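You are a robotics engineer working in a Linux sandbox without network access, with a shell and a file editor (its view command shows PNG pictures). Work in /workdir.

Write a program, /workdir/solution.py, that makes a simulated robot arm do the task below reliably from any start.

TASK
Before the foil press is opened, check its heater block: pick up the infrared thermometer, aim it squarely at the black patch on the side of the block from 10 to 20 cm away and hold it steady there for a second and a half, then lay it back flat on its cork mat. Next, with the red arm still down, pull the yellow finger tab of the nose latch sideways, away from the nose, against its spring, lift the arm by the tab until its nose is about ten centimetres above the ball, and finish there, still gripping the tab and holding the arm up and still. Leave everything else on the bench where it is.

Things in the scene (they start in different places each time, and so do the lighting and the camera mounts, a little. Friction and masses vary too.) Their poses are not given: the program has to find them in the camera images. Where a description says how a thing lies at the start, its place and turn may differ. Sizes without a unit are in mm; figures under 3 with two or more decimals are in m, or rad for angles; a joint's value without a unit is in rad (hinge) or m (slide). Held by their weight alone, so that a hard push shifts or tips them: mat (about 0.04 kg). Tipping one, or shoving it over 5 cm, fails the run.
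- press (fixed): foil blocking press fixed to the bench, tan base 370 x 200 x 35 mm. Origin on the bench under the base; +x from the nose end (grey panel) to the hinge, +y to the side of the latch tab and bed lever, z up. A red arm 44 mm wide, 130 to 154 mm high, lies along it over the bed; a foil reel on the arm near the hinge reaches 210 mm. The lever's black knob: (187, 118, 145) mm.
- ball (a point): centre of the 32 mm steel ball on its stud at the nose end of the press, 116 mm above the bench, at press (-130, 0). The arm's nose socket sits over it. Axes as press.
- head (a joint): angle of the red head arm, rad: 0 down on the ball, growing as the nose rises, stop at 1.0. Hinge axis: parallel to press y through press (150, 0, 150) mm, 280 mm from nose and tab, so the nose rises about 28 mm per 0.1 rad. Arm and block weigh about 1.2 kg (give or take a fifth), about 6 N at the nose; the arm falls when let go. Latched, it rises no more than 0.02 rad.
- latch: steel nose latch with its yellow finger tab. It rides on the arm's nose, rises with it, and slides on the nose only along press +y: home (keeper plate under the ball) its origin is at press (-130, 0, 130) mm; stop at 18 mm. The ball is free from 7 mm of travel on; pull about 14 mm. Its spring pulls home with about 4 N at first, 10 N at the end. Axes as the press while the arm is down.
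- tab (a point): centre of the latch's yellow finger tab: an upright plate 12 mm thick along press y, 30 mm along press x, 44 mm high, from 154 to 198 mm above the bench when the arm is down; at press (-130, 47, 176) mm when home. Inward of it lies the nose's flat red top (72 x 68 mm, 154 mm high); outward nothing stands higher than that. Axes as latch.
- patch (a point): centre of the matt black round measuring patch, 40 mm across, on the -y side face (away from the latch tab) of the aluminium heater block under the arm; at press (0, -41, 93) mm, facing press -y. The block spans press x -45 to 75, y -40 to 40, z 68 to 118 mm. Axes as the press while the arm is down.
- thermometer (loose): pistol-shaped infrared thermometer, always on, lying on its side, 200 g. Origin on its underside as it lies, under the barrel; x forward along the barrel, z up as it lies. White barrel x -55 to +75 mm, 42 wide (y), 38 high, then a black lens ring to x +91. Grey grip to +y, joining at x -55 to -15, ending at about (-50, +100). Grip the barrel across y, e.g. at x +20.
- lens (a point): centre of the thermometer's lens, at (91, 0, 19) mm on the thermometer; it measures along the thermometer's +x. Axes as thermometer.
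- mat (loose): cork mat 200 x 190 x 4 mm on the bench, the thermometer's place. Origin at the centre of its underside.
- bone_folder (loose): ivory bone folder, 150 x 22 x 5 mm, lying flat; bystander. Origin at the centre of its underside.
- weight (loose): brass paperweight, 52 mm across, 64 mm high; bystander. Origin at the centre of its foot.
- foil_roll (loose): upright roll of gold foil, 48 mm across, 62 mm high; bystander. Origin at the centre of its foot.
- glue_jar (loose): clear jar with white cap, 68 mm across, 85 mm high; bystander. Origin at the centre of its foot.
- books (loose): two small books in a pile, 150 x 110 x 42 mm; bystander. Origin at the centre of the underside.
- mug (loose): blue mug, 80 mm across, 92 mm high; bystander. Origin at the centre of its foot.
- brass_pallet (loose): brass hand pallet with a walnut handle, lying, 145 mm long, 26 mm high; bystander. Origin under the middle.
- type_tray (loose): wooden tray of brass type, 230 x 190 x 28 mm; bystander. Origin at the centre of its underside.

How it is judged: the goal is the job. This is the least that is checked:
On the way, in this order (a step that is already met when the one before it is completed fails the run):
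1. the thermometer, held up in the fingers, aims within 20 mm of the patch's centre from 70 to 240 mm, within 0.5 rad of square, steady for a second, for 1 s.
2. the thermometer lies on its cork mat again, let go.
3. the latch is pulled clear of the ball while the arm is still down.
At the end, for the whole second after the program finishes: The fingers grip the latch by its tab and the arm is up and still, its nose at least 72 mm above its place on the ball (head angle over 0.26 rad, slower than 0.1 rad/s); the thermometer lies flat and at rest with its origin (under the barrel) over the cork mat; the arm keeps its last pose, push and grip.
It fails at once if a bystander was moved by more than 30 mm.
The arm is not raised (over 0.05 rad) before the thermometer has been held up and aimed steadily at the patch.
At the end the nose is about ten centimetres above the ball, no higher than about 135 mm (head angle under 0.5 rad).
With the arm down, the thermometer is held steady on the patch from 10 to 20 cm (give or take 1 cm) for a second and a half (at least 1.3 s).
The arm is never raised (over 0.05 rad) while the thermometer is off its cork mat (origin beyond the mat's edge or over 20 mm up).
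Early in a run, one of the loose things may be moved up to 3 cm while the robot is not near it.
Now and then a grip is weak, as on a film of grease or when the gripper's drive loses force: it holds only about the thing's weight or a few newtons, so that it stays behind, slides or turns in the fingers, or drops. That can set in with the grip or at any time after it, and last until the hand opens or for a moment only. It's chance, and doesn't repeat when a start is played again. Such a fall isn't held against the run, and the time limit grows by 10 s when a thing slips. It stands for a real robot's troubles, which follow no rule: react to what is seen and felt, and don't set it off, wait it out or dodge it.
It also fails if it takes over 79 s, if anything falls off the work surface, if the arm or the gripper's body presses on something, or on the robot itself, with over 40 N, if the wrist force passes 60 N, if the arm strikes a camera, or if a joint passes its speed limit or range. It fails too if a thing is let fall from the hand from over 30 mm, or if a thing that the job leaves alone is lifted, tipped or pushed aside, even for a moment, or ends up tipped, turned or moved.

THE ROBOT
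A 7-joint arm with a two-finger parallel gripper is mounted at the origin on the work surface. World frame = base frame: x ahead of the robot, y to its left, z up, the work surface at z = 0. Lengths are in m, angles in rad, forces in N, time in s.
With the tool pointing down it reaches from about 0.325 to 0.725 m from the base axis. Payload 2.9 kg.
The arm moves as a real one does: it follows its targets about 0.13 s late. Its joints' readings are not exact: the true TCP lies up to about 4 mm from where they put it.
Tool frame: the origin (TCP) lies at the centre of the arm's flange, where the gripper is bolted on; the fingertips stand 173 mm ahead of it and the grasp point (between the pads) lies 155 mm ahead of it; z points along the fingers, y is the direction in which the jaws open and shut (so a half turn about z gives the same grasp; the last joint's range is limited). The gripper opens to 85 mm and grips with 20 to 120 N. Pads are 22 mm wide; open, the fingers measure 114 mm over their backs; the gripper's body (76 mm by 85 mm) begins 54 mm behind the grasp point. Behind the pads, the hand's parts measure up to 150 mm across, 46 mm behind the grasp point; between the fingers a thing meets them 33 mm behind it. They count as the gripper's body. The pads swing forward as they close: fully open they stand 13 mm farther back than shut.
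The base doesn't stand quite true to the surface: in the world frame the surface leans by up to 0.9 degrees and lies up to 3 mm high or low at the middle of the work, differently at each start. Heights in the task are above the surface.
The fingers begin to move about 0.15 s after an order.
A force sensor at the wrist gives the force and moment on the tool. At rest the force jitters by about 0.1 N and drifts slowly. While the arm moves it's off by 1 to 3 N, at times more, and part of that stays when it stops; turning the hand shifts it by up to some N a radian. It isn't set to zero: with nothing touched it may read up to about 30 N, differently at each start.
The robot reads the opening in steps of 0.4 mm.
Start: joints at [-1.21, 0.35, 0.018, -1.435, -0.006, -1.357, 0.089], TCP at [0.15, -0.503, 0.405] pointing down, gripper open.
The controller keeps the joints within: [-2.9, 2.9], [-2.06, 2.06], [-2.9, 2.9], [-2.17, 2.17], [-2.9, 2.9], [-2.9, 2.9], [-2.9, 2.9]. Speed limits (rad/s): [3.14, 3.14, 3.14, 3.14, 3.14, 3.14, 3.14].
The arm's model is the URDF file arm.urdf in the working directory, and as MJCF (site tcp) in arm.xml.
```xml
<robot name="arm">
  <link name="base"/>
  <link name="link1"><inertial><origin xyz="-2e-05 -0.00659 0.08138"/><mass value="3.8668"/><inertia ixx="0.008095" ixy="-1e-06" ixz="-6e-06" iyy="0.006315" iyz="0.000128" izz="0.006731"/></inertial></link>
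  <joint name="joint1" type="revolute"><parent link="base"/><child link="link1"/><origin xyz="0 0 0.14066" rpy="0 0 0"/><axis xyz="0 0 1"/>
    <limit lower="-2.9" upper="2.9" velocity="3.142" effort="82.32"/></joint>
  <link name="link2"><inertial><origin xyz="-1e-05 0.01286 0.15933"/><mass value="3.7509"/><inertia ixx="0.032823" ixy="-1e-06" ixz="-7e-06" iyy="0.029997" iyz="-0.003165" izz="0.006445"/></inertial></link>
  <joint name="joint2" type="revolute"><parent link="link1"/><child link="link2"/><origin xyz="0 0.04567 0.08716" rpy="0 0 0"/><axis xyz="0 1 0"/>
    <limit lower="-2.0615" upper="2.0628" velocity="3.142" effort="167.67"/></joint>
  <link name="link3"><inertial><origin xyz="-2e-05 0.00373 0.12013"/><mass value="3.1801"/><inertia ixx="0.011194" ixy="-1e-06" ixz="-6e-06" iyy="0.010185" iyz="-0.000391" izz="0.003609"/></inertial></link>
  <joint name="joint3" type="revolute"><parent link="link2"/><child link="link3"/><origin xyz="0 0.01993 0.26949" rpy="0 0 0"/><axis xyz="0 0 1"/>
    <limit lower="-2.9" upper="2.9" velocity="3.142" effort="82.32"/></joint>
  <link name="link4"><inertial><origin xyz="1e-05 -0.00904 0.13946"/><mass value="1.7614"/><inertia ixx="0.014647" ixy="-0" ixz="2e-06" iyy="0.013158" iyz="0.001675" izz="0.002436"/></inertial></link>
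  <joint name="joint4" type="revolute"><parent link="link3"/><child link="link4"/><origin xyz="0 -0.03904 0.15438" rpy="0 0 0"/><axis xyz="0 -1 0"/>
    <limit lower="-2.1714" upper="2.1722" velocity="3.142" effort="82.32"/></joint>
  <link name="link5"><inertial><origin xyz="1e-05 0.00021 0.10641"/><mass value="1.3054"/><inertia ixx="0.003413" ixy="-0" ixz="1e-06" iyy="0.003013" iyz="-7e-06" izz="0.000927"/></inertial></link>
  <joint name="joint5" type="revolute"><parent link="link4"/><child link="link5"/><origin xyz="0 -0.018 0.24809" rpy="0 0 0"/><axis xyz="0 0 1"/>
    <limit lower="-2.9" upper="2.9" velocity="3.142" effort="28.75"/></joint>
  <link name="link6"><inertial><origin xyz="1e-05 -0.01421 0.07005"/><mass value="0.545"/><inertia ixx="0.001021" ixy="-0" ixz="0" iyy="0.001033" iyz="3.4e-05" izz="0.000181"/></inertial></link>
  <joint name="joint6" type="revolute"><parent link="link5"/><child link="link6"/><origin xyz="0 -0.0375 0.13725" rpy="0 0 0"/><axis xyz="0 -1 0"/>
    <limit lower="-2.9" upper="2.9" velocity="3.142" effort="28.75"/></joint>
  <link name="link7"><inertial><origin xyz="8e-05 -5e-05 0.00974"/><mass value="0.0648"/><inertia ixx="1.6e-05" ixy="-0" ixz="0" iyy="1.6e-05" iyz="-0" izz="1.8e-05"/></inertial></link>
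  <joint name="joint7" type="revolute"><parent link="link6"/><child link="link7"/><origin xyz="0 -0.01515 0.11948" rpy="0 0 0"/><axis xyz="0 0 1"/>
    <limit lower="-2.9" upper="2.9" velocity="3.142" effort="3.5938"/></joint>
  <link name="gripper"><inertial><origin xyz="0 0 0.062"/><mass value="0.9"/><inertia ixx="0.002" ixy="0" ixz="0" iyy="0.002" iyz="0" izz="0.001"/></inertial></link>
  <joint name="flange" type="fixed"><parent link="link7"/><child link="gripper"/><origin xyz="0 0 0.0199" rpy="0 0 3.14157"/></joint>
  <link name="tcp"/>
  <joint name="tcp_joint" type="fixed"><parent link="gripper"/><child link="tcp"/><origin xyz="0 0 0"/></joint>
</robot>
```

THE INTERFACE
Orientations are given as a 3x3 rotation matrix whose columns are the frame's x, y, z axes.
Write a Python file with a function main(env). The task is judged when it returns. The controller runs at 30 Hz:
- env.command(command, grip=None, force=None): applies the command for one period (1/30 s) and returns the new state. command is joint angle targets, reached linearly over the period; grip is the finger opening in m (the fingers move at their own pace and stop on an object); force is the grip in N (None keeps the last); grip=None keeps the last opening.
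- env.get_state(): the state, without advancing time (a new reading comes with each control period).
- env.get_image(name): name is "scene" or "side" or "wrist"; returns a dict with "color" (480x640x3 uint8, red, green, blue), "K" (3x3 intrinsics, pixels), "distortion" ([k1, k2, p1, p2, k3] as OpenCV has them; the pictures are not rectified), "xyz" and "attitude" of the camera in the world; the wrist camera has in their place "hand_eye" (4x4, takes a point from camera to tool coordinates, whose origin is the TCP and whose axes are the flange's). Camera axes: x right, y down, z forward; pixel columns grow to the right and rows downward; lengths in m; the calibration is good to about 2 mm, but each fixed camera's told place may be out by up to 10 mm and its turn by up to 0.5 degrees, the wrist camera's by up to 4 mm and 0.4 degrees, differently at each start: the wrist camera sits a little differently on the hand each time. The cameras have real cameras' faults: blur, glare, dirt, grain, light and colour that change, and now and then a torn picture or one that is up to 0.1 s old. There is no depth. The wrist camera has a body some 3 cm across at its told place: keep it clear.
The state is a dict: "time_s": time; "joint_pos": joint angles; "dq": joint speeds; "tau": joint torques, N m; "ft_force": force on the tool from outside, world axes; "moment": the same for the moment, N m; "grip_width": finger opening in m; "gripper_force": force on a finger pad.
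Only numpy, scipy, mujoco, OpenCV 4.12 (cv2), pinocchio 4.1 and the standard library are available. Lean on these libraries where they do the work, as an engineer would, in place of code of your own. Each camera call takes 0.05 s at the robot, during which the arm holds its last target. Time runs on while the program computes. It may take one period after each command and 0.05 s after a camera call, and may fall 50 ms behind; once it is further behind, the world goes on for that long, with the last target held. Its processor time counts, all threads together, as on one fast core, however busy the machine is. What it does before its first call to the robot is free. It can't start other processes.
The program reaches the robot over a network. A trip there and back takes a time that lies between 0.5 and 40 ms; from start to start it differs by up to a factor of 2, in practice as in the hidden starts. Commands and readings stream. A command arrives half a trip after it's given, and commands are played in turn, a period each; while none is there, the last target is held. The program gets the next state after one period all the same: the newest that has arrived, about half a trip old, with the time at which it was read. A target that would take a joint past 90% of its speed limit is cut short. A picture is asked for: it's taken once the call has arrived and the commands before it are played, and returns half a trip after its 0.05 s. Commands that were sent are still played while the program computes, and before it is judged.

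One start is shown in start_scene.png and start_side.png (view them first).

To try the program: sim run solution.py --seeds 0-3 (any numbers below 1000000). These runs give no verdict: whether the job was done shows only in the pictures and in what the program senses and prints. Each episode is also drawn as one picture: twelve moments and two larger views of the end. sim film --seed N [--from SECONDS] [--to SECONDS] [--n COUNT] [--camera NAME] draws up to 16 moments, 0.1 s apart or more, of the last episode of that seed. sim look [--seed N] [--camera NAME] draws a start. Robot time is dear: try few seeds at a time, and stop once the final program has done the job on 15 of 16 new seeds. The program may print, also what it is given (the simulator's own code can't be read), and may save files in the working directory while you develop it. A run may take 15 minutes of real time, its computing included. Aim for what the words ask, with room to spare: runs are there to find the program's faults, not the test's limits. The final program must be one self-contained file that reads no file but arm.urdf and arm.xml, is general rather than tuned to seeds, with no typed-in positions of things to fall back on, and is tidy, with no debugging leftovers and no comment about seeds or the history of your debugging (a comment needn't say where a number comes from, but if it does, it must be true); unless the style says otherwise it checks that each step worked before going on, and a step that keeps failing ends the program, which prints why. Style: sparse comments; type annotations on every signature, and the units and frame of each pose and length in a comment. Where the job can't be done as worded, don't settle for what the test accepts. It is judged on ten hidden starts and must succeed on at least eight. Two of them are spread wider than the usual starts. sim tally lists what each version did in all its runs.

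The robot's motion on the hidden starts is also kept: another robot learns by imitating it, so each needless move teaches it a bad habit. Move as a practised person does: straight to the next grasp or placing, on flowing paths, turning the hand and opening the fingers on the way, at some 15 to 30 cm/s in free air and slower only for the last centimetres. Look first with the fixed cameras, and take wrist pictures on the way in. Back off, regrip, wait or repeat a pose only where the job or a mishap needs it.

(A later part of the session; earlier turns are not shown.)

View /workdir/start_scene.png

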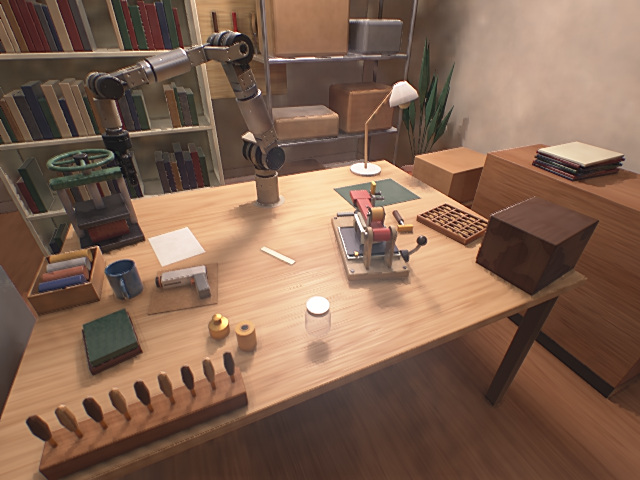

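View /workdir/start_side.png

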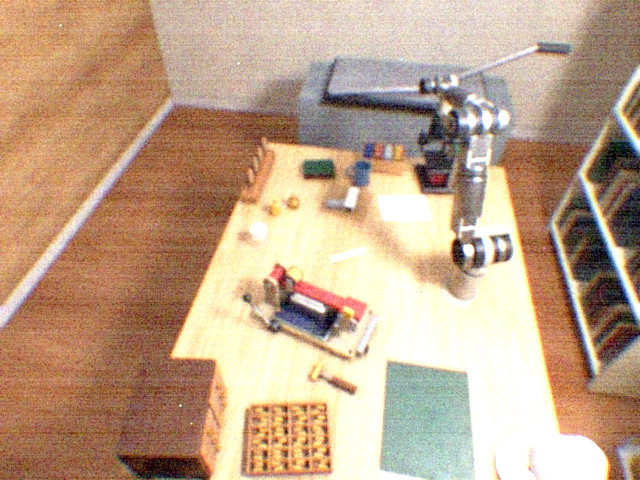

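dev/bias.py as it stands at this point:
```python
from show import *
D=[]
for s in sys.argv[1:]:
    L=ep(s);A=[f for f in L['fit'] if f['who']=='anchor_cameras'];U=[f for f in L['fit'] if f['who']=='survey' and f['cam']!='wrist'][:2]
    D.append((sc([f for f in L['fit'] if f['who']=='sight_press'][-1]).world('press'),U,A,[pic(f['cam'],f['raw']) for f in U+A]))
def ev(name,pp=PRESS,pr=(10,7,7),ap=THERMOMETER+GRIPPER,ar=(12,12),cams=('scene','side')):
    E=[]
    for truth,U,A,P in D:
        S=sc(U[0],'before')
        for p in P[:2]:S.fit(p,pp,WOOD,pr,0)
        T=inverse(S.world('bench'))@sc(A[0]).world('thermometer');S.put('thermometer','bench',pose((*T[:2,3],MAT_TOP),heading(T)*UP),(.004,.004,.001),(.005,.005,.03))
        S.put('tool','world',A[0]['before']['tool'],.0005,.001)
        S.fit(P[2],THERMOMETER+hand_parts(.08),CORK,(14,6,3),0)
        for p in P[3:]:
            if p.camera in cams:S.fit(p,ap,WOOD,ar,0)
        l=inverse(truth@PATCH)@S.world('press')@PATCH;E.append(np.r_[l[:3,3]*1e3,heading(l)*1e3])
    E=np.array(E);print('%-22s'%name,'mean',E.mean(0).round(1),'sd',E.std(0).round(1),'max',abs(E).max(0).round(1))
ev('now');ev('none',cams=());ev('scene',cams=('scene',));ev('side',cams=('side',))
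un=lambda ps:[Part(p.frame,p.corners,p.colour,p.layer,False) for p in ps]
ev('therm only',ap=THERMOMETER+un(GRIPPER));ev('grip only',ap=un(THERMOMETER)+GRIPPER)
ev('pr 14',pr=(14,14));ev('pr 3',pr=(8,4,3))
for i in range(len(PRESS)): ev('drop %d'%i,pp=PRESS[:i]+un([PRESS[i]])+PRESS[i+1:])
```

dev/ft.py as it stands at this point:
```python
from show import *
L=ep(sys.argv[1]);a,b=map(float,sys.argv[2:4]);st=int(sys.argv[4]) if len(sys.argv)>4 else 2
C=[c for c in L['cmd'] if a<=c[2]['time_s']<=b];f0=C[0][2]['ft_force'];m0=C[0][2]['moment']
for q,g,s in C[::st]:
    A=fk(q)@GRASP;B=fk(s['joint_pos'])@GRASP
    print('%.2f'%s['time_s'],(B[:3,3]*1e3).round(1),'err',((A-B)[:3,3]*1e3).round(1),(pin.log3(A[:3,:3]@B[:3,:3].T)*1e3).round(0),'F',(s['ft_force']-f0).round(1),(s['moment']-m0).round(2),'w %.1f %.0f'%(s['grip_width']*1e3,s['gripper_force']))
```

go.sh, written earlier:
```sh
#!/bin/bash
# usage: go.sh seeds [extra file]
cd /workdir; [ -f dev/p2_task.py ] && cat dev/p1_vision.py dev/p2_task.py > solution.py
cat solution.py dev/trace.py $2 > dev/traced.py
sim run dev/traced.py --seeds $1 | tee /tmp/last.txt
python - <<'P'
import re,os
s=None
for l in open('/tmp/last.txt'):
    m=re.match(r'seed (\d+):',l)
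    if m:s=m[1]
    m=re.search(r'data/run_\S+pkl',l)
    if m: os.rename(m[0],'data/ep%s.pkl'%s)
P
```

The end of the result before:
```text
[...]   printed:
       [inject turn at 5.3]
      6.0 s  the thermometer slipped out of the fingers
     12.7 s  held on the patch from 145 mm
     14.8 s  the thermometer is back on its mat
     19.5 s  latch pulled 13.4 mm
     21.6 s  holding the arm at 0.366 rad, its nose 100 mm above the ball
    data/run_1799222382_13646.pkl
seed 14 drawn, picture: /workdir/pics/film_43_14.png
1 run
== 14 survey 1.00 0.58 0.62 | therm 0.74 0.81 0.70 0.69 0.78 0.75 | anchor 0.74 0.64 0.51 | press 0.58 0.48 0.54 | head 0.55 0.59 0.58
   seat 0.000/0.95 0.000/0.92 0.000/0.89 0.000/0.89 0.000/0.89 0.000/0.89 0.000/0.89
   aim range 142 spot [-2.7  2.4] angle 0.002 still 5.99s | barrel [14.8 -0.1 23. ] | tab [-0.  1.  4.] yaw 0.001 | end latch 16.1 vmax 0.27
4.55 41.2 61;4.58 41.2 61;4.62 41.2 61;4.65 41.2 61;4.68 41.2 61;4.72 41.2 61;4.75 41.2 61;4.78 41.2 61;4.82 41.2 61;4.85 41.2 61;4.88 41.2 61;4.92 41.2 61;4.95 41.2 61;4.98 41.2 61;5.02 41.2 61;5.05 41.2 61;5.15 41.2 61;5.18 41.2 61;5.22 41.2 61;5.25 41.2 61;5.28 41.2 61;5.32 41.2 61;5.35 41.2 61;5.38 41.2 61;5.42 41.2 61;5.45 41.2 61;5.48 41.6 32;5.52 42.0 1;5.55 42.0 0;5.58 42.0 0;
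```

```bash
cd /workdir/dev; export OMP_NUM_THREADS=1 OPENBLAS_NUM_THREADS=1; sed -i '/^ev(.now/,$d' bias.py; cat >> bias.py <<'E'
ev('now')
for c in((195,158,112),):
    pp=copy.deepcopy(PRESS);pp[0].colour=c;ev('base',pp=pp);ev('base14',pp=pp,pr=(12,12))
    pp[5].colour=pp[6].colour=c;ev('base+posts',pp=pp);ev('base+posts',pp=pp,pr=(12,12))
E
python bias.py 0 9 2 5 11 19 7 12 3 16 21 14
mk(){ (echo "MODE=$2;TURN_T=$3;TURN_W=$4;TAB_T=$5;TAB_W=$6"; cat fault.py) > /tmp/f_$1.py; }
mk a "('turn',)" .5 .04201 0 0; ./go.sh 14 /tmp/f_a.py; python summ.py 14; python ft.py 14 5.4 6.2 1 | awk '{print $1,$(NF-1),$NF}' | tr '\n' ';'
```

```text
now                    mean [ 1.4 -4.1  1.  -2.9] sd [1.8 2.1 1.3 7.2] max [ 4.2  7.1  3.7 21. ]
base                   mean [ 1.9 -3.5  1.1 -2.2] sd [1.5 2.  1.3 6.7] max [ 4.   6.4  3.9 18. ]
base14                 mean [ 1.9 -3.2  1.2 -2.7] sd [1.6 2.1 1.3 7.4] max [ 4.   6.4  4.  19.5]
base+posts             mean [ 2.  -3.8  1.2 -1.2] sd [1.5 1.9 1.3 6.4] max [ 4.1  6.8  3.9 15.3]
base+posts             mean [ 2.1 -3.3  1.3 -1.9] sd [1.6 2.  1.3 6.5] max [ 4.1  6.3  4.1 16. ]
seed 14: ran (23.24 s, 0.37 s of it while the program computed)
  peaks (forces smoothed over 0.04 s; joint_speed as a share of its limit): {'wrist_N': 19.38, 'joint_speed': 0.33}
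  printed:
       [inject turn at 5.1]
      5.9 s  the thermometer slipped out of the fingers
     12.4 s  held on the patch from 145 mm
     14.5 s  the thermometer isn't lying where it was put
     14.8 s  the thermometer is back on its mat
     19.7 s  latch pulled 13.3 mm
     21.8 s  holding the arm at 0.365 rad, its nose 100 mm above the ball
    data/run_1799222457_15764.pkl
seed 14 drawn, picture: /workdir/pics/film_44_14.png
1 run
== 14 survey 1.00 0.58 0.62 | therm 0.74 0.79 0.84 0.84 0.81 0.69 0.76 | anchor 0.72 0.71 0.51 | press 0.46 0.52 0.55 | head 0.60 0.58 0.58
   seat 0.000/0.95 0.000/0.94 0.000/0.92 0.000/0.92 0.000/0.92 0.000/0.92 0.000/0.91
   aim range 145 spot [-3.5  2.3] angle 0.006 still 5.42s | barrel [14.7 -0.1 23.1] | tab [0.7 0.  2.3] yaw 0.000 | end latch 16.1 vmax 0.27
5.41 42.0 0;5.44 42.0 0;5.47 42.0 0;5.51 42.0 0;5.54 42.0 0;5.58 42.0 0;5.61 42.0 0;5.64 42.0 0;5.67 42.0 0;5.71 42.0 0;5.74 42.0 0;5.78 41.6 0;5.81 37.2 0;5.84 32.5 0;5.88 27.3 0;5.91 22.6 0;5.94 17.4 0;5.97 12.3 0;6.01 7.5 0;6.04 4.4 0;6.08 8.3 0;6.11 13.5 0;6.14 18.2 0;6.17 23.4 0;
```

```bash
cd /workdir && cat dev/p1_vision.py
```

```bash
cd /workdir && cat dev/p2_task.py
```

```bash
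cd /workdir && cat dev/go.sh dev/trace.py dev/summ.py dev/fault.py; ls dev data; sim tally
```

```text
"""Check the foil press's heater block with the thermometer, then unlatch and lift its arm.

Units are m, rad, N and s unless a comment says mm. A pose is a 4x4 matrix taking points of a
frame into its parent frame; "world" is the robot's base frame. The tool frame has its origin at
the flange, z along the fingers and y along the jaws' travel.
"""
from __future__ import annotations

import copy
import itertools
from collections.abc import Callable, Iterable, Iterator, Sequence
from dataclasses import dataclass
from typing import Any

import cv2
import numpy as np
import pinocchio as pin
from numpy.lib.stride_tricks import sliding_window_view
from scipy import fft
from scipy.interpolate import BSpline
from scipy.ndimage import gaussian_filter1d
from scipy.spatial.transform import Rotation

cv2.setNumThreads(1)

Array = np.ndarray
Colour = tuple[int, int, int]
Span = tuple[float, float]
MM = 1e-3


def pose(xyz: Sequence[float] = (0, 0, 0), turn: Sequence[float] = (0, 0, 0)) -> Array:
    """Pose from a position (m) and a rotation vector (rad), both in the parent frame."""
    result = np.eye(4)
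    result[:3, :3] = pin.exp3(np.asarray(turn, float))
    result[:3, 3] = xyz
    return result


def inverse(frame: Array) -> Array:
    return np.linalg.inv(frame)


def carry(frame: Array, points: Array) -> Array:
    """Points (m) of a frame, expressed in its parent."""
    return points @ frame[:3, :3].T + frame[:3, 3]


def heading(frame: Array) -> float:
    """Direction (rad) of a frame's x axis about the parent's z."""
    return float(np.arctan2(frame[1, 0], frame[0, 0]))


def wrap(angle: float) -> float:
    return (angle + np.pi) % (2 * np.pi) - np.pi


def ease(share: Array) -> Array:
    share = np.clip(share, 0, 1)
    return share * share * (3 - 2 * share)


class Mishap(Exception):
    """A step went wrong; it may be tried again."""


class Blocked(Mishap):
    """The hand met something on its way."""


class Failure(Exception):
    """The job can't be finished."""


# ---------------------------------------------------------------- what things look like

WOOD, CORK, TAN = (215, 170, 120), (160, 112, 80), (160, 135, 98)
RED, YELLOW, NAVY = (175, 55, 55), (220, 175, 60), (55, 55, 85)
WHITE, STEEL, GREY, BLACK = (215, 210, 198), (140, 130, 120), (115, 110, 118), (40, 36, 35)


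@dataclass
class Part:
    """A convex piece of a thing. Higher layers hide lower ones when seen from above."""
    frame: str
    corners: Array  # m, in `frame`
    colour: Colour
    layer: int
    traced: bool = True  # false for rough shapes, which only hide what is behind them


def box(x: Span, y: Span, z: Span, radius: float = 0.0) -> Array:
    """Corners (m) of a box with rounded edges, given in mm."""
    limits = np.array([sorted(x), sorted(y), sorted(z)], float)
    arc = np.array([d for d in itertools.product((0, 1), repeat=3) if any(d)], float)
    arc *= radius / np.linalg.norm(arc, axis=1, keepdims=True)
    corners = [limits[range(3), side] + (2 * np.array(side) - 1) * (arc - radius)
               for side in itertools.product((0, 1), repeat=3)]
    return np.unique(np.vstack(corners), axis=0) * MM


def cylinder(axis: int, span: Span, centre: Span, radius: float) -> Array:
    """Rim points (m) of a cylinder given in mm; `centre` is in the two other axes."""
    angles = np.linspace(0, 2 * np.pi, 16, endpoint=False)
    rim = np.c_[np.cos(angles), np.sin(angles)] * radius + centre
    return np.vstack([np.insert(rim, axis, end, axis=1) for end in span]) * MM


HINGE = pose((0.150, 0, 0.150))  # head frame in the press frame, arm down
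TAB = pose((-0.130, 0.047, 0.176))  # latch frame in the press frame, arm down and latch home


def press_parts() -> list[Part]:
    """Written in mm in the press frame, arm down and latch home."""
    fixed = [
        (box((-180, 190), (-100, 100), (0, 35), 6), TAN, 0),
        (box((-196, -180), (-75, 75), (8, 42), 2), (95, 90, 88), 0),
        (box((-74, 114), (-89, 89), (46, 48)), NAVY, 1),
        (cylinder(2, (35, 85), (-130, 0), 18), BLACK, 2),
        (box((173, 201), (104, 132), (131, 159), 14), BLACK, 5),
    ]
    for side in (-1, 1):
        y = (33 * side, 46 * side)
        post = np.vstack([box((124, 176), y, (35, 150)), cylinder(1, y, (150, 150), 26)])
        fixed.append((post, TAN, 6))
    head = [
        (box((-45, 75), (-40, 40), (68, 118)), STEEL, 3),
        (box((-40, 70), (-32, 32), (118, 130)), (165, 155, 145), 4),
        (box((-94, 135), (-22, 22), (130, 154), 3), RED, 5),
        (box((-166, -94), (-34, 34), (130, 154), 3), RED, 5),
        (cylinder(1, (-28, 28), (150, 150), 20), RED, 6),
        (cylinder(1, (-20, 20), (85, 187), 23), YELLOW, 6),
    ]
    latch = [
        (box((-160, -100), (44, 52), (96, 156)), (105, 92, 85), 5),
        (box((-145, -115), (41, 53), (154, 198), 2.5), YELLOW, 7),
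    ]
    groups = (("press", np.eye(4), fixed), ("head", HINGE, head), ("latch", TAB, latch))
    return [Part(name, corners - origin[:3, 3], colour, layer)
            for name, origin, pieces in groups for corners, colour, layer in pieces]


def thermometer_parts(side: int) -> list[Part]:
    """Written in mm in the thermometer's frame; `side` is -1 if it has fallen on its other side.

    Tops and flanks are separate parts because the glossy flanks take on the bench's colour.
    """
    def grip(z: Span) -> Array:
        corners = carry(pose((-0.033, 0.018, 0), (0, 0, 0.16)), box((-17, 16), (0, 82), z, 3.5))
        return np.maximum(corners, (-1, 0.018, -1)) * (1, side, 1)

    pieces = [
        (box((-55, 75), (-21, 21), (0, 38), 5), (190, 175, 155), 7),
        (grip((1, 38)), (125, 105, 95), 7),
        (cylinder(0, (78, 91), (0, 19), 16.5), (70, 50, 42), 8),
        (box((-56.5, -54), (-15, 15), (26, 30)), (70, 50, 42), 8),
        (box((-55, 75), (-21, 21), (28, 38), 5), WHITE, 9),
        (grip((31, 38)), GREY, 10),
    ]
    return [Part("thermometer", *piece) for piece in pieces]


def hand_parts(opening: float, trace_pads: bool = False) -> list[Part]:
    """As the wrist camera sees them, in mm in the tool frame, for a finger opening in m."""
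    half = opening / MM / 2 - 0.65
    tip = 112.1 + np.sqrt(57 ** 2 - (half - 6) ** 2)
    parts = [Part("tool", box((-38, 38), (-43, 43), (55, 78), 8), BLACK, 13, False)]
    for side in (-1, 1):
        pad = box((-10, 10), (half * side, (half + 7.5) * side), (tip - 37.5, tip))
        back = box((-9, 9), ((half + 7.5) * side, (half + 15) * side), (tip - 45, tip - 5))
        links = np.vstack([box((-15, 15), ((half + 1) * side, (half + 28) * side),
                               (tip - 50, tip - 35)),
                           box((-20, 20), (8 * side, 72 * side), (65, 80))])
        parts += [Part("tool", back, BLACK, 11, False), Part("tool", pad, BLACK, 12, trace_pads),
                  Part("tool", links, BLACK, 13, False)]
    return parts


def gripper_parts() -> list[Part]:
    """The open hand and the wrist as the fixed cameras see them, in mm in the tool frame."""
    fingers = [np.vstack([box((-11, 11), (35 * side, 52 * side), (150, 162)),
                          box((-16, 16), (12 * side, 66 * side), (75, 115))]) for side in (-1, 1)]
    return [*(Part("tool", finger, BLACK, 11, False) for finger in fingers),
            Part("tool", box((-18, 18), (-42, 42), (50, 90)), BLACK, 12),
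            Part("tool", cylinder(2, (-3, 52), (0, 0), 38), BLACK, 13),
            Part("tool", cylinder(2, (-60, -5), (0, 0), 27), (175, 150, 120), 14)]


PRESS, GRIPPER = press_parts(), gripper_parts()
THERMOMETER, OVERTURNED = thermometer_parts(1), thermometer_parts(-1)


# ---------------------------------------------------------------- vision

LOG = np.log(np.arange(256, dtype=np.float32) + 30)
OPPONENTS = np.array([[0.33, 0.33, 0.33], [2, -2, 0], [0.9, 0.9, -1.8]], np.float32)


def tones(rgb: Array) -> Array:
    """Log brightness, red-green and yellow-blue: their differences change little with the light."""
    return cv2.transform(cv2.LUT(rgb, LOG), OPPONENTS)


def tone_table(colours: Iterable[Colour]) -> Array:
    return tones(np.array([list(colours)], np.uint8))[0]


def outline_field(image: Array) -> Array:
    """Tone gradients at half size, as six planes, levelled so that all clear edges count alike."""
    small = cv2.resize(image, None, fx=0.5, fy=0.5, interpolation=cv2.INTER_AREA)
    field = np.dstack([cv2.Sobel(small, -1, dx, 1 - dx, scale=0.25) for dx in (0, 1)])
    field = field.transpose(2, 0, 1).copy()
    return field / np.sqrt(np.sum(field ** 2, axis=0) + 0.12 ** 2)


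@dataclass
class Picture:
    camera: str
    tones: Array  # free of lens distortion
    intrinsics: Array  # px

    def project(self, points: Array) -> Array:
        """Pixels of points given in the camera's frame (m)."""
        scaled = points @ self.intrinsics.T
        return scaled[:, :2] / np.maximum(scaled[:, 2:], 0.01)


def paint(parts: Sequence[Part], corners: Sequence[Array], pixels: Sequence[Array],
          shape: tuple[int, int]) -> tuple[Array, list[Array]]:
    """Image of part numbers (0: background) and the corner indices round each part's outline.

    `corners` are relative to the camera (m); `pixels` are where they land in the image.
    """
    labels = np.zeros(shape, np.uint8)
    hulls = [cv2.convexHull(p.astype(np.float32), returnPoints=False).ravel() for p in pixels]
    order = sorted(range(len(parts)),
                   key=lambda i: (parts[i].layer, -np.linalg.norm(corners[i].mean(axis=0))))
    for i in order:
        cv2.fillConvexPoly(labels, np.round(pixels[i][hulls[i]] * 16).astype(np.int32), i + 1,
                           shift=4)
    return labels, hulls


@dataclass
class Edges:
    """Points on the predicted outlines, and the colour steps the picture shows near each."""
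    frames: Array  # name of each point's frame
    points: Array  # m, in the world frame as believed when they were traced
    normals: Array  # unit, in the image
    offsets: Array  # px along the normal, one column per candidate step
    strengths: Array  # 0 to 1, one column per candidate step
    slopes: Array  # -1 to 1, one column per pixel along the normal


class Scene:
    """Poses of the cameras and things as a tree of frames, refined by a Kalman filter."""

    NAMES = ("scene", "side", "tool", "wrist", "bench", "press", "head", "latch", "pinch",
             "thermometer")

    def __init__(self) -> None:
        self.parents: dict[str, str] = {}
        self.poses: dict[str, Array] = {}
        self.covariance = np.eye(6 * len(self.NAMES))

    def block(self, name: str) -> slice:
        start = 6 * self.NAMES.index(name)
        return slice(start, start + 6)

    def put(self, name: str, parent: str, frame: Array, shift: Sequence[float] | float,
            turn: Sequence[float] | float) -> None:
        """Start a frame afresh, with standard deviations (m, rad) along its own axes."""
        self.parents[name], self.poses[name] = parent, frame
        self.covariance[self.block(name)] = 0
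        self.covariance[:, self.block(name)] = 0
        self.loosen(name, shift, turn)

    def loosen(self, name: str, shift: Sequence[float] | float,
               turn: Sequence[float] | float) -> None:
        spread = np.r_[np.broadcast_to(shift, 3), np.broadcast_to(turn, 3)]
        self.covariance[self.block(name), self.block(name)] += np.diag(spread ** 2 + 1e-10)

    def lineage(self, name: str) -> list[str]:
        return [] if name == "world" else [*self.lineage(self.parents[name]), name]

    def world(self, name: str) -> Array:
        frame = np.eye(4)
        for link in self.lineage(name):
            frame = frame @ self.poses[link]
        return frame

    def search(self, pictures: Sequence[Picture], parts: Sequence[Part], ground: Colour,
               rest: Array, reach: Span, turns: Array, cell: float,
               count: int = 1) -> list[tuple[float, Array]]:
        """Match a thing's outlines against the pictures, each warped onto one level plane.

        The thing's pose `rest` (bench frame) is shifted by up to `reach` (m, along x and y) in
        steps of `cell` (m) and turned about the vertical by each of `turns` (rad). Returns the
        `count` best places as (score, pose in the bench frame).
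        """
        into_root = inverse(self.world(parts[0].frame))
        local = [carry(into_root @ self.world(part.frame), part.corners) @ rest[:3, :3].T
                 for part in parts]
        points, splits = np.vstack(local), np.cumsum([len(c) for c in local])[:-1]
        rise = 0.7 * points[:, 2].max() + 0.3 * points[:, 2].min()
        centre = rest[:3, 3] + (0, 0, rise)
        turned = Rotation.from_euler("z", turns[:, None]).as_matrix() @ points.T
        palette = tone_table([ground, *(part.colour for part in parts)])
        steps = np.round(np.array(reach) / cell).astype(int)
        slack = np.ones((2 * round(0.011 / cell) * (len(pictures) > 1) + 1,) * 2, np.uint8)
        scores = 0.0
        for picture in pictures:
            camera = inverse(self.world("bench")) @ self.world(picture.camera)
            eye = camera[:3, 3] - centre
            rays = turned.transpose(0, 2, 1) - (0, 0, rise) - eye
            cells = (eye - rays * eye[2] / rays[..., 2:])[..., :2] / cell
            low = np.floor(cells.min(axis=(0, 1))).astype(int) - 3
            extent = np.ceil(cells.max(axis=(0, 1))).astype(int) + 4 - low
            size = np.array([fft.next_fast_len(n, real=True) for n in extent + 2 * steps])
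            origin = centre + (*((low - steps - 0.25) * cell), 0)
            grid = pose(origin) @ np.diag([cell / 2, cell / 2, 1, 1])
            warp = picture.intrinsics @ (inverse(camera) @ grid)[:3][:, [0, 1, 3]]
            plan = cv2.warpPerspective(picture.tones, warp, tuple(2 * size), None,
                                       cv2.INTER_LINEAR | cv2.WARP_INVERSE_MAP,
                                       cv2.BORDER_REPLICATE)
            seen = fft.rfft2(outline_field(plan))
            matches = []
            for ray, pixel in zip(rays, 2 * (cells - low) + 0.5):
                labels, _ = paint(parts, np.split(ray, splits), np.split(pixel, splits),
                                  tuple(2 * extent[::-1]))
                model = outline_field(palette.take(labels, axis=0))
                spectrum = np.sum(seen * fft.rfft2(model, size[::-1]).conj(), axis=0)
                match = fft.irfft2(spectrum, size[::-1])[:2 * steps[1] + 1, :2 * steps[0] + 1]
                match /= np.sum(model ** 2)
                # The slack lets cameras agree although their told poses are a little out.
                matches.append(0.3 * match + 0.7 * cv2.dilate(match, slack))
            scores = scores + np.array(matches) / len(pictures)
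        found = []
        for _ in range(count):
            k, row, column = np.unravel_index(scores.argmax(), scores.shape)
            place = pose(turn=(0, 0, turns[k])) @ rest
            place[:3, 3] = rest[:3, 3] + (*(((column, row) - steps) * cell), 0)
            found.append((float(scores[k, row, column]), place))
            scores[max(k - 2, 0):k + 3, max(row - 4, 0):row + 5, max(column - 4, 0):column + 5] = -1
        return found

    def trace(self, picture: Picture, parts: Sequence[Part], ground: Colour, reach: int) -> Edges:
        """Look for the expected colour step up to `reach` px to each side of the outlines."""
        camera = self.world(picture.camera)
        view = {name: inverse(camera) @ self.world(name) for name in {p.frame for p in parts}}
        corners = [carry(view[part.frame], part.corners) for part in parts]
        pixels = [picture.project(c) for c in corners]
        height, width = picture.tones.shape[:2]
        labels, hulls = paint(parts, corners, pixels, (height, width))
        spacing = 7 if picture.camera == "wrist" else 3
        owners, points, normals = [], [], []
        for i in np.flatnonzero([part.traced for part in parts]):
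            ring = np.r_[hulls[i], hulls[i][0]]
            sides = np.diff(pixels[i][ring], axis=0)
            lengths = np.linalg.norm(sides, axis=1) + 1e-9
            run = np.r_[0, np.cumsum(lengths)]
            at = np.interp(np.arange(spacing / 2, min(run[-1], 4000), spacing), run, range(len(run)))
            side, share = at.astype(int), (at % 1)[:, None]
            points.append(corners[i][ring[side]] * (1 - share) + corners[i][ring[side + 1]] * share)
            normals.append(sides[side, ::-1] * (1, -1) / lengths[side, None])
            owners.append(np.full(len(at), i + 1))
        owner, point, normal = map(np.concatenate, (owners, points, normals))
        pixel = picture.project(point)

        def label_at(offset: float) -> Array:
            x, y = np.round(pixel + offset * normal).astype(int).T
            return labels[y.clip(0, height - 1), x.clip(0, width - 1)]

        palette = tone_table([ground, *(part.colour for part in parts)])
        traced = np.array([True, *(part.traced for part in parts)])
        step = palette[label_at(2)] - palette[owner]
        contrast = np.linalg.norm(step, axis=1)
        keep = ((label_at(-1.5) == owner) & traced[label_at(2)] & traced[label_at(5)]
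                & (contrast > 0.2) & (point[:, 2] > 0.03)
                & np.all((pixel > 6) & (pixel < (width - 6, height - 6)), axis=1))
        owner, point, normal, pixel = owner[keep], point[keep], normal[keep], pixel[keep]
        frames = np.array([part.frame for part in parts])[owner - 1]
        if not keep.any():
            return Edges(frames, point, normal, *np.zeros((3, 0, 1)))

        across = np.arange(-reach - 2, reach + 3)
        line = pixel[:, None] + across[None, :, None] * normal[:, None]
        along = normal[:, None, ::-1] * (1, -1)
        profile = np.mean([cv2.remap(picture.tones, (line + t * along).astype(np.float32), None,
                                     cv2.INTER_LINEAR, borderMode=cv2.BORDER_REPLICATE)
                           for t in np.linspace(-spacing / 3, spacing / 3, 4)], axis=0)
        slope = np.einsum("nkc,nc->nk", profile[:, 2:] - profile[:, :-2],
                          step[keep] / contrast[keep, None])
        before, peak, after = slope[:, :-2], slope[:, 1:-1], slope[:, 2:]
        is_peak = (peak > 0) & (peak >= before) & (peak > after)
        offsets = across[2:-2] + is_peak * 0.5 * (after - before) / np.maximum(
            2 * peak - before - after, 1e-6)
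        typical = 0.6 * np.median(peak.max(axis=1)) + 0.01
        strengths = is_peak * peak ** 2 / (peak ** 2 + typical ** 2)
        return Edges(frames, carry(camera, point), normal, offsets, strengths,
                     peak / np.hypot(peak, 2 * typical))

    def sensitivity(self, picture: Picture, edges: Edges) -> Array:
        """How far (px) each edge point moves along its normal as each frame shifts and turns."""
        camera = self.world(picture.camera)
        local = carry(inverse(camera), edges.points)
        flat = edges.normals * np.diag(picture.intrinsics)[:2] / local[:, 2:]
        gradient = np.c_[flat, -np.sum(flat * local[:, :2], axis=1) / local[:, 2]] @ camera[:3, :3].T
        jacobian = np.zeros((len(local), len(self.covariance)))
        signs = {name: -np.ones(len(local)) for name in self.lineage(picture.camera)}
        for frame in set(edges.frames):
            for name in self.lineage(frame):
                signs[name] = signs.get(name, 0) + (edges.frames == frame)
        for name, sign in signs.items():
            frame = self.world(name)
            moment = np.cross(edges.points - frame[:3, 3], gradient)
            jacobian[:, self.block(name)] = sign[:, None] * np.c_[gradient @ frame[:3, :3],
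                                                                  moment @ frame[:3, :3]]
        return jacobian

    def fit(self, picture: Picture, parts: Sequence[Part], ground: Colour,
            reaches: Sequence[int], least: float) -> float:
        """Pull the outlines onto the picture, looking `reaches` px away in successive passes.

        Returns the share of the outline found; below `least` the belief is left as it was.
        """
        before = dict(self.poses)
        prior = np.linalg.inv(self.covariance)
        total = np.zeros(len(prior))
        information, found = prior, 0.0
        for reach in reaches:
            edges = self.trace(picture, parts, ground, reach)
            if len(edges.points) < 15:
                found = 0.0
                break
            jacobian = self.sensitivity(picture, edges)
            change = np.zeros(len(prior))
            for window in np.geomspace(0.7 * reach, max(1.0, 0.2 * reach), 6):
                miss = edges.offsets - (jacobian @ change)[:, None]
                votes = edges.strengths * np.exp(-0.5 * (miss / window) ** 2)
                pick = np.arange(len(votes)), votes.argmax(axis=1)
                weighted = jacobian.T * votes[pick] / (1.5 + 0.5 * window) ** 2
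                information = prior + weighted @ jacobian
                change = np.linalg.solve(information, weighted @ edges.offsets[pick] - prior @ total)
            found = float(np.mean((abs(miss[pick]) < 1.5) & (edges.strengths[pick] > 0.3)))
            total += change
            for name in self.poses:
                self.poses[name] = before[name] @ pose(*total[self.block(name)].reshape(2, 3))
        if found < least:
            self.poses = before
        else:
            self.covariance = np.linalg.inv(information)
        return found

    def fit_best(self, picture: Picture, parts: Sequence[Part], ground: Colour, name: str,
                 guesses: Iterable[Array], least: float) -> float:
        """Fit from each of several guesses of one frame's pose and keep the best outcome."""
        outcomes = []
        for guess in guesses:
            trial = copy.deepcopy(self)
            trial.poses[name] = guess
            outcomes.append((trial.fit(picture, parts, ground, (16, 6, 3), least), trial))
        found, best = max(outcomes, key=lambda outcome: outcome[0])
        if found >= least:
            self.poses, self.covariance = best.poses, best.covariance
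        return found

    def turn_since(self, baseline: Picture, picture: Picture, parts: Sequence[Part],
                   name: str) -> tuple[float, float]:
        """How far (rad) a frame has turned about its y axis between two pictures from one place.

        Compares the pictures along the outlines, so flaws in the model cancel. Also returns how
        alike they are after allowing for the turn (1: the same).
        """
        then, now = (self.trace(p, parts, CORK, 18) for p in (baseline, picture))
        core = then.slopes[:, 12:-12]
        windows = sliding_window_view(now.slopes, core.shape[1], axis=1)
        likeness = np.einsum("nk,nsk->ns", core, windows) / np.linalg.norm(core, axis=1).sum()
        likeness /= np.linalg.norm(windows, axis=2) + 0.05
        levers = self.sensitivity(picture, now)[:, self.block(name)][:, 4]
        turns = np.linspace(-0.15, 0.15, 61)
        scores = sum(np.interp(lever * turns, np.arange(-12, 13), row, 0, 0)
                     for lever, row in zip(levers, likeness))
        return float(turns[scores.argmax()]), float(scores.max())
```

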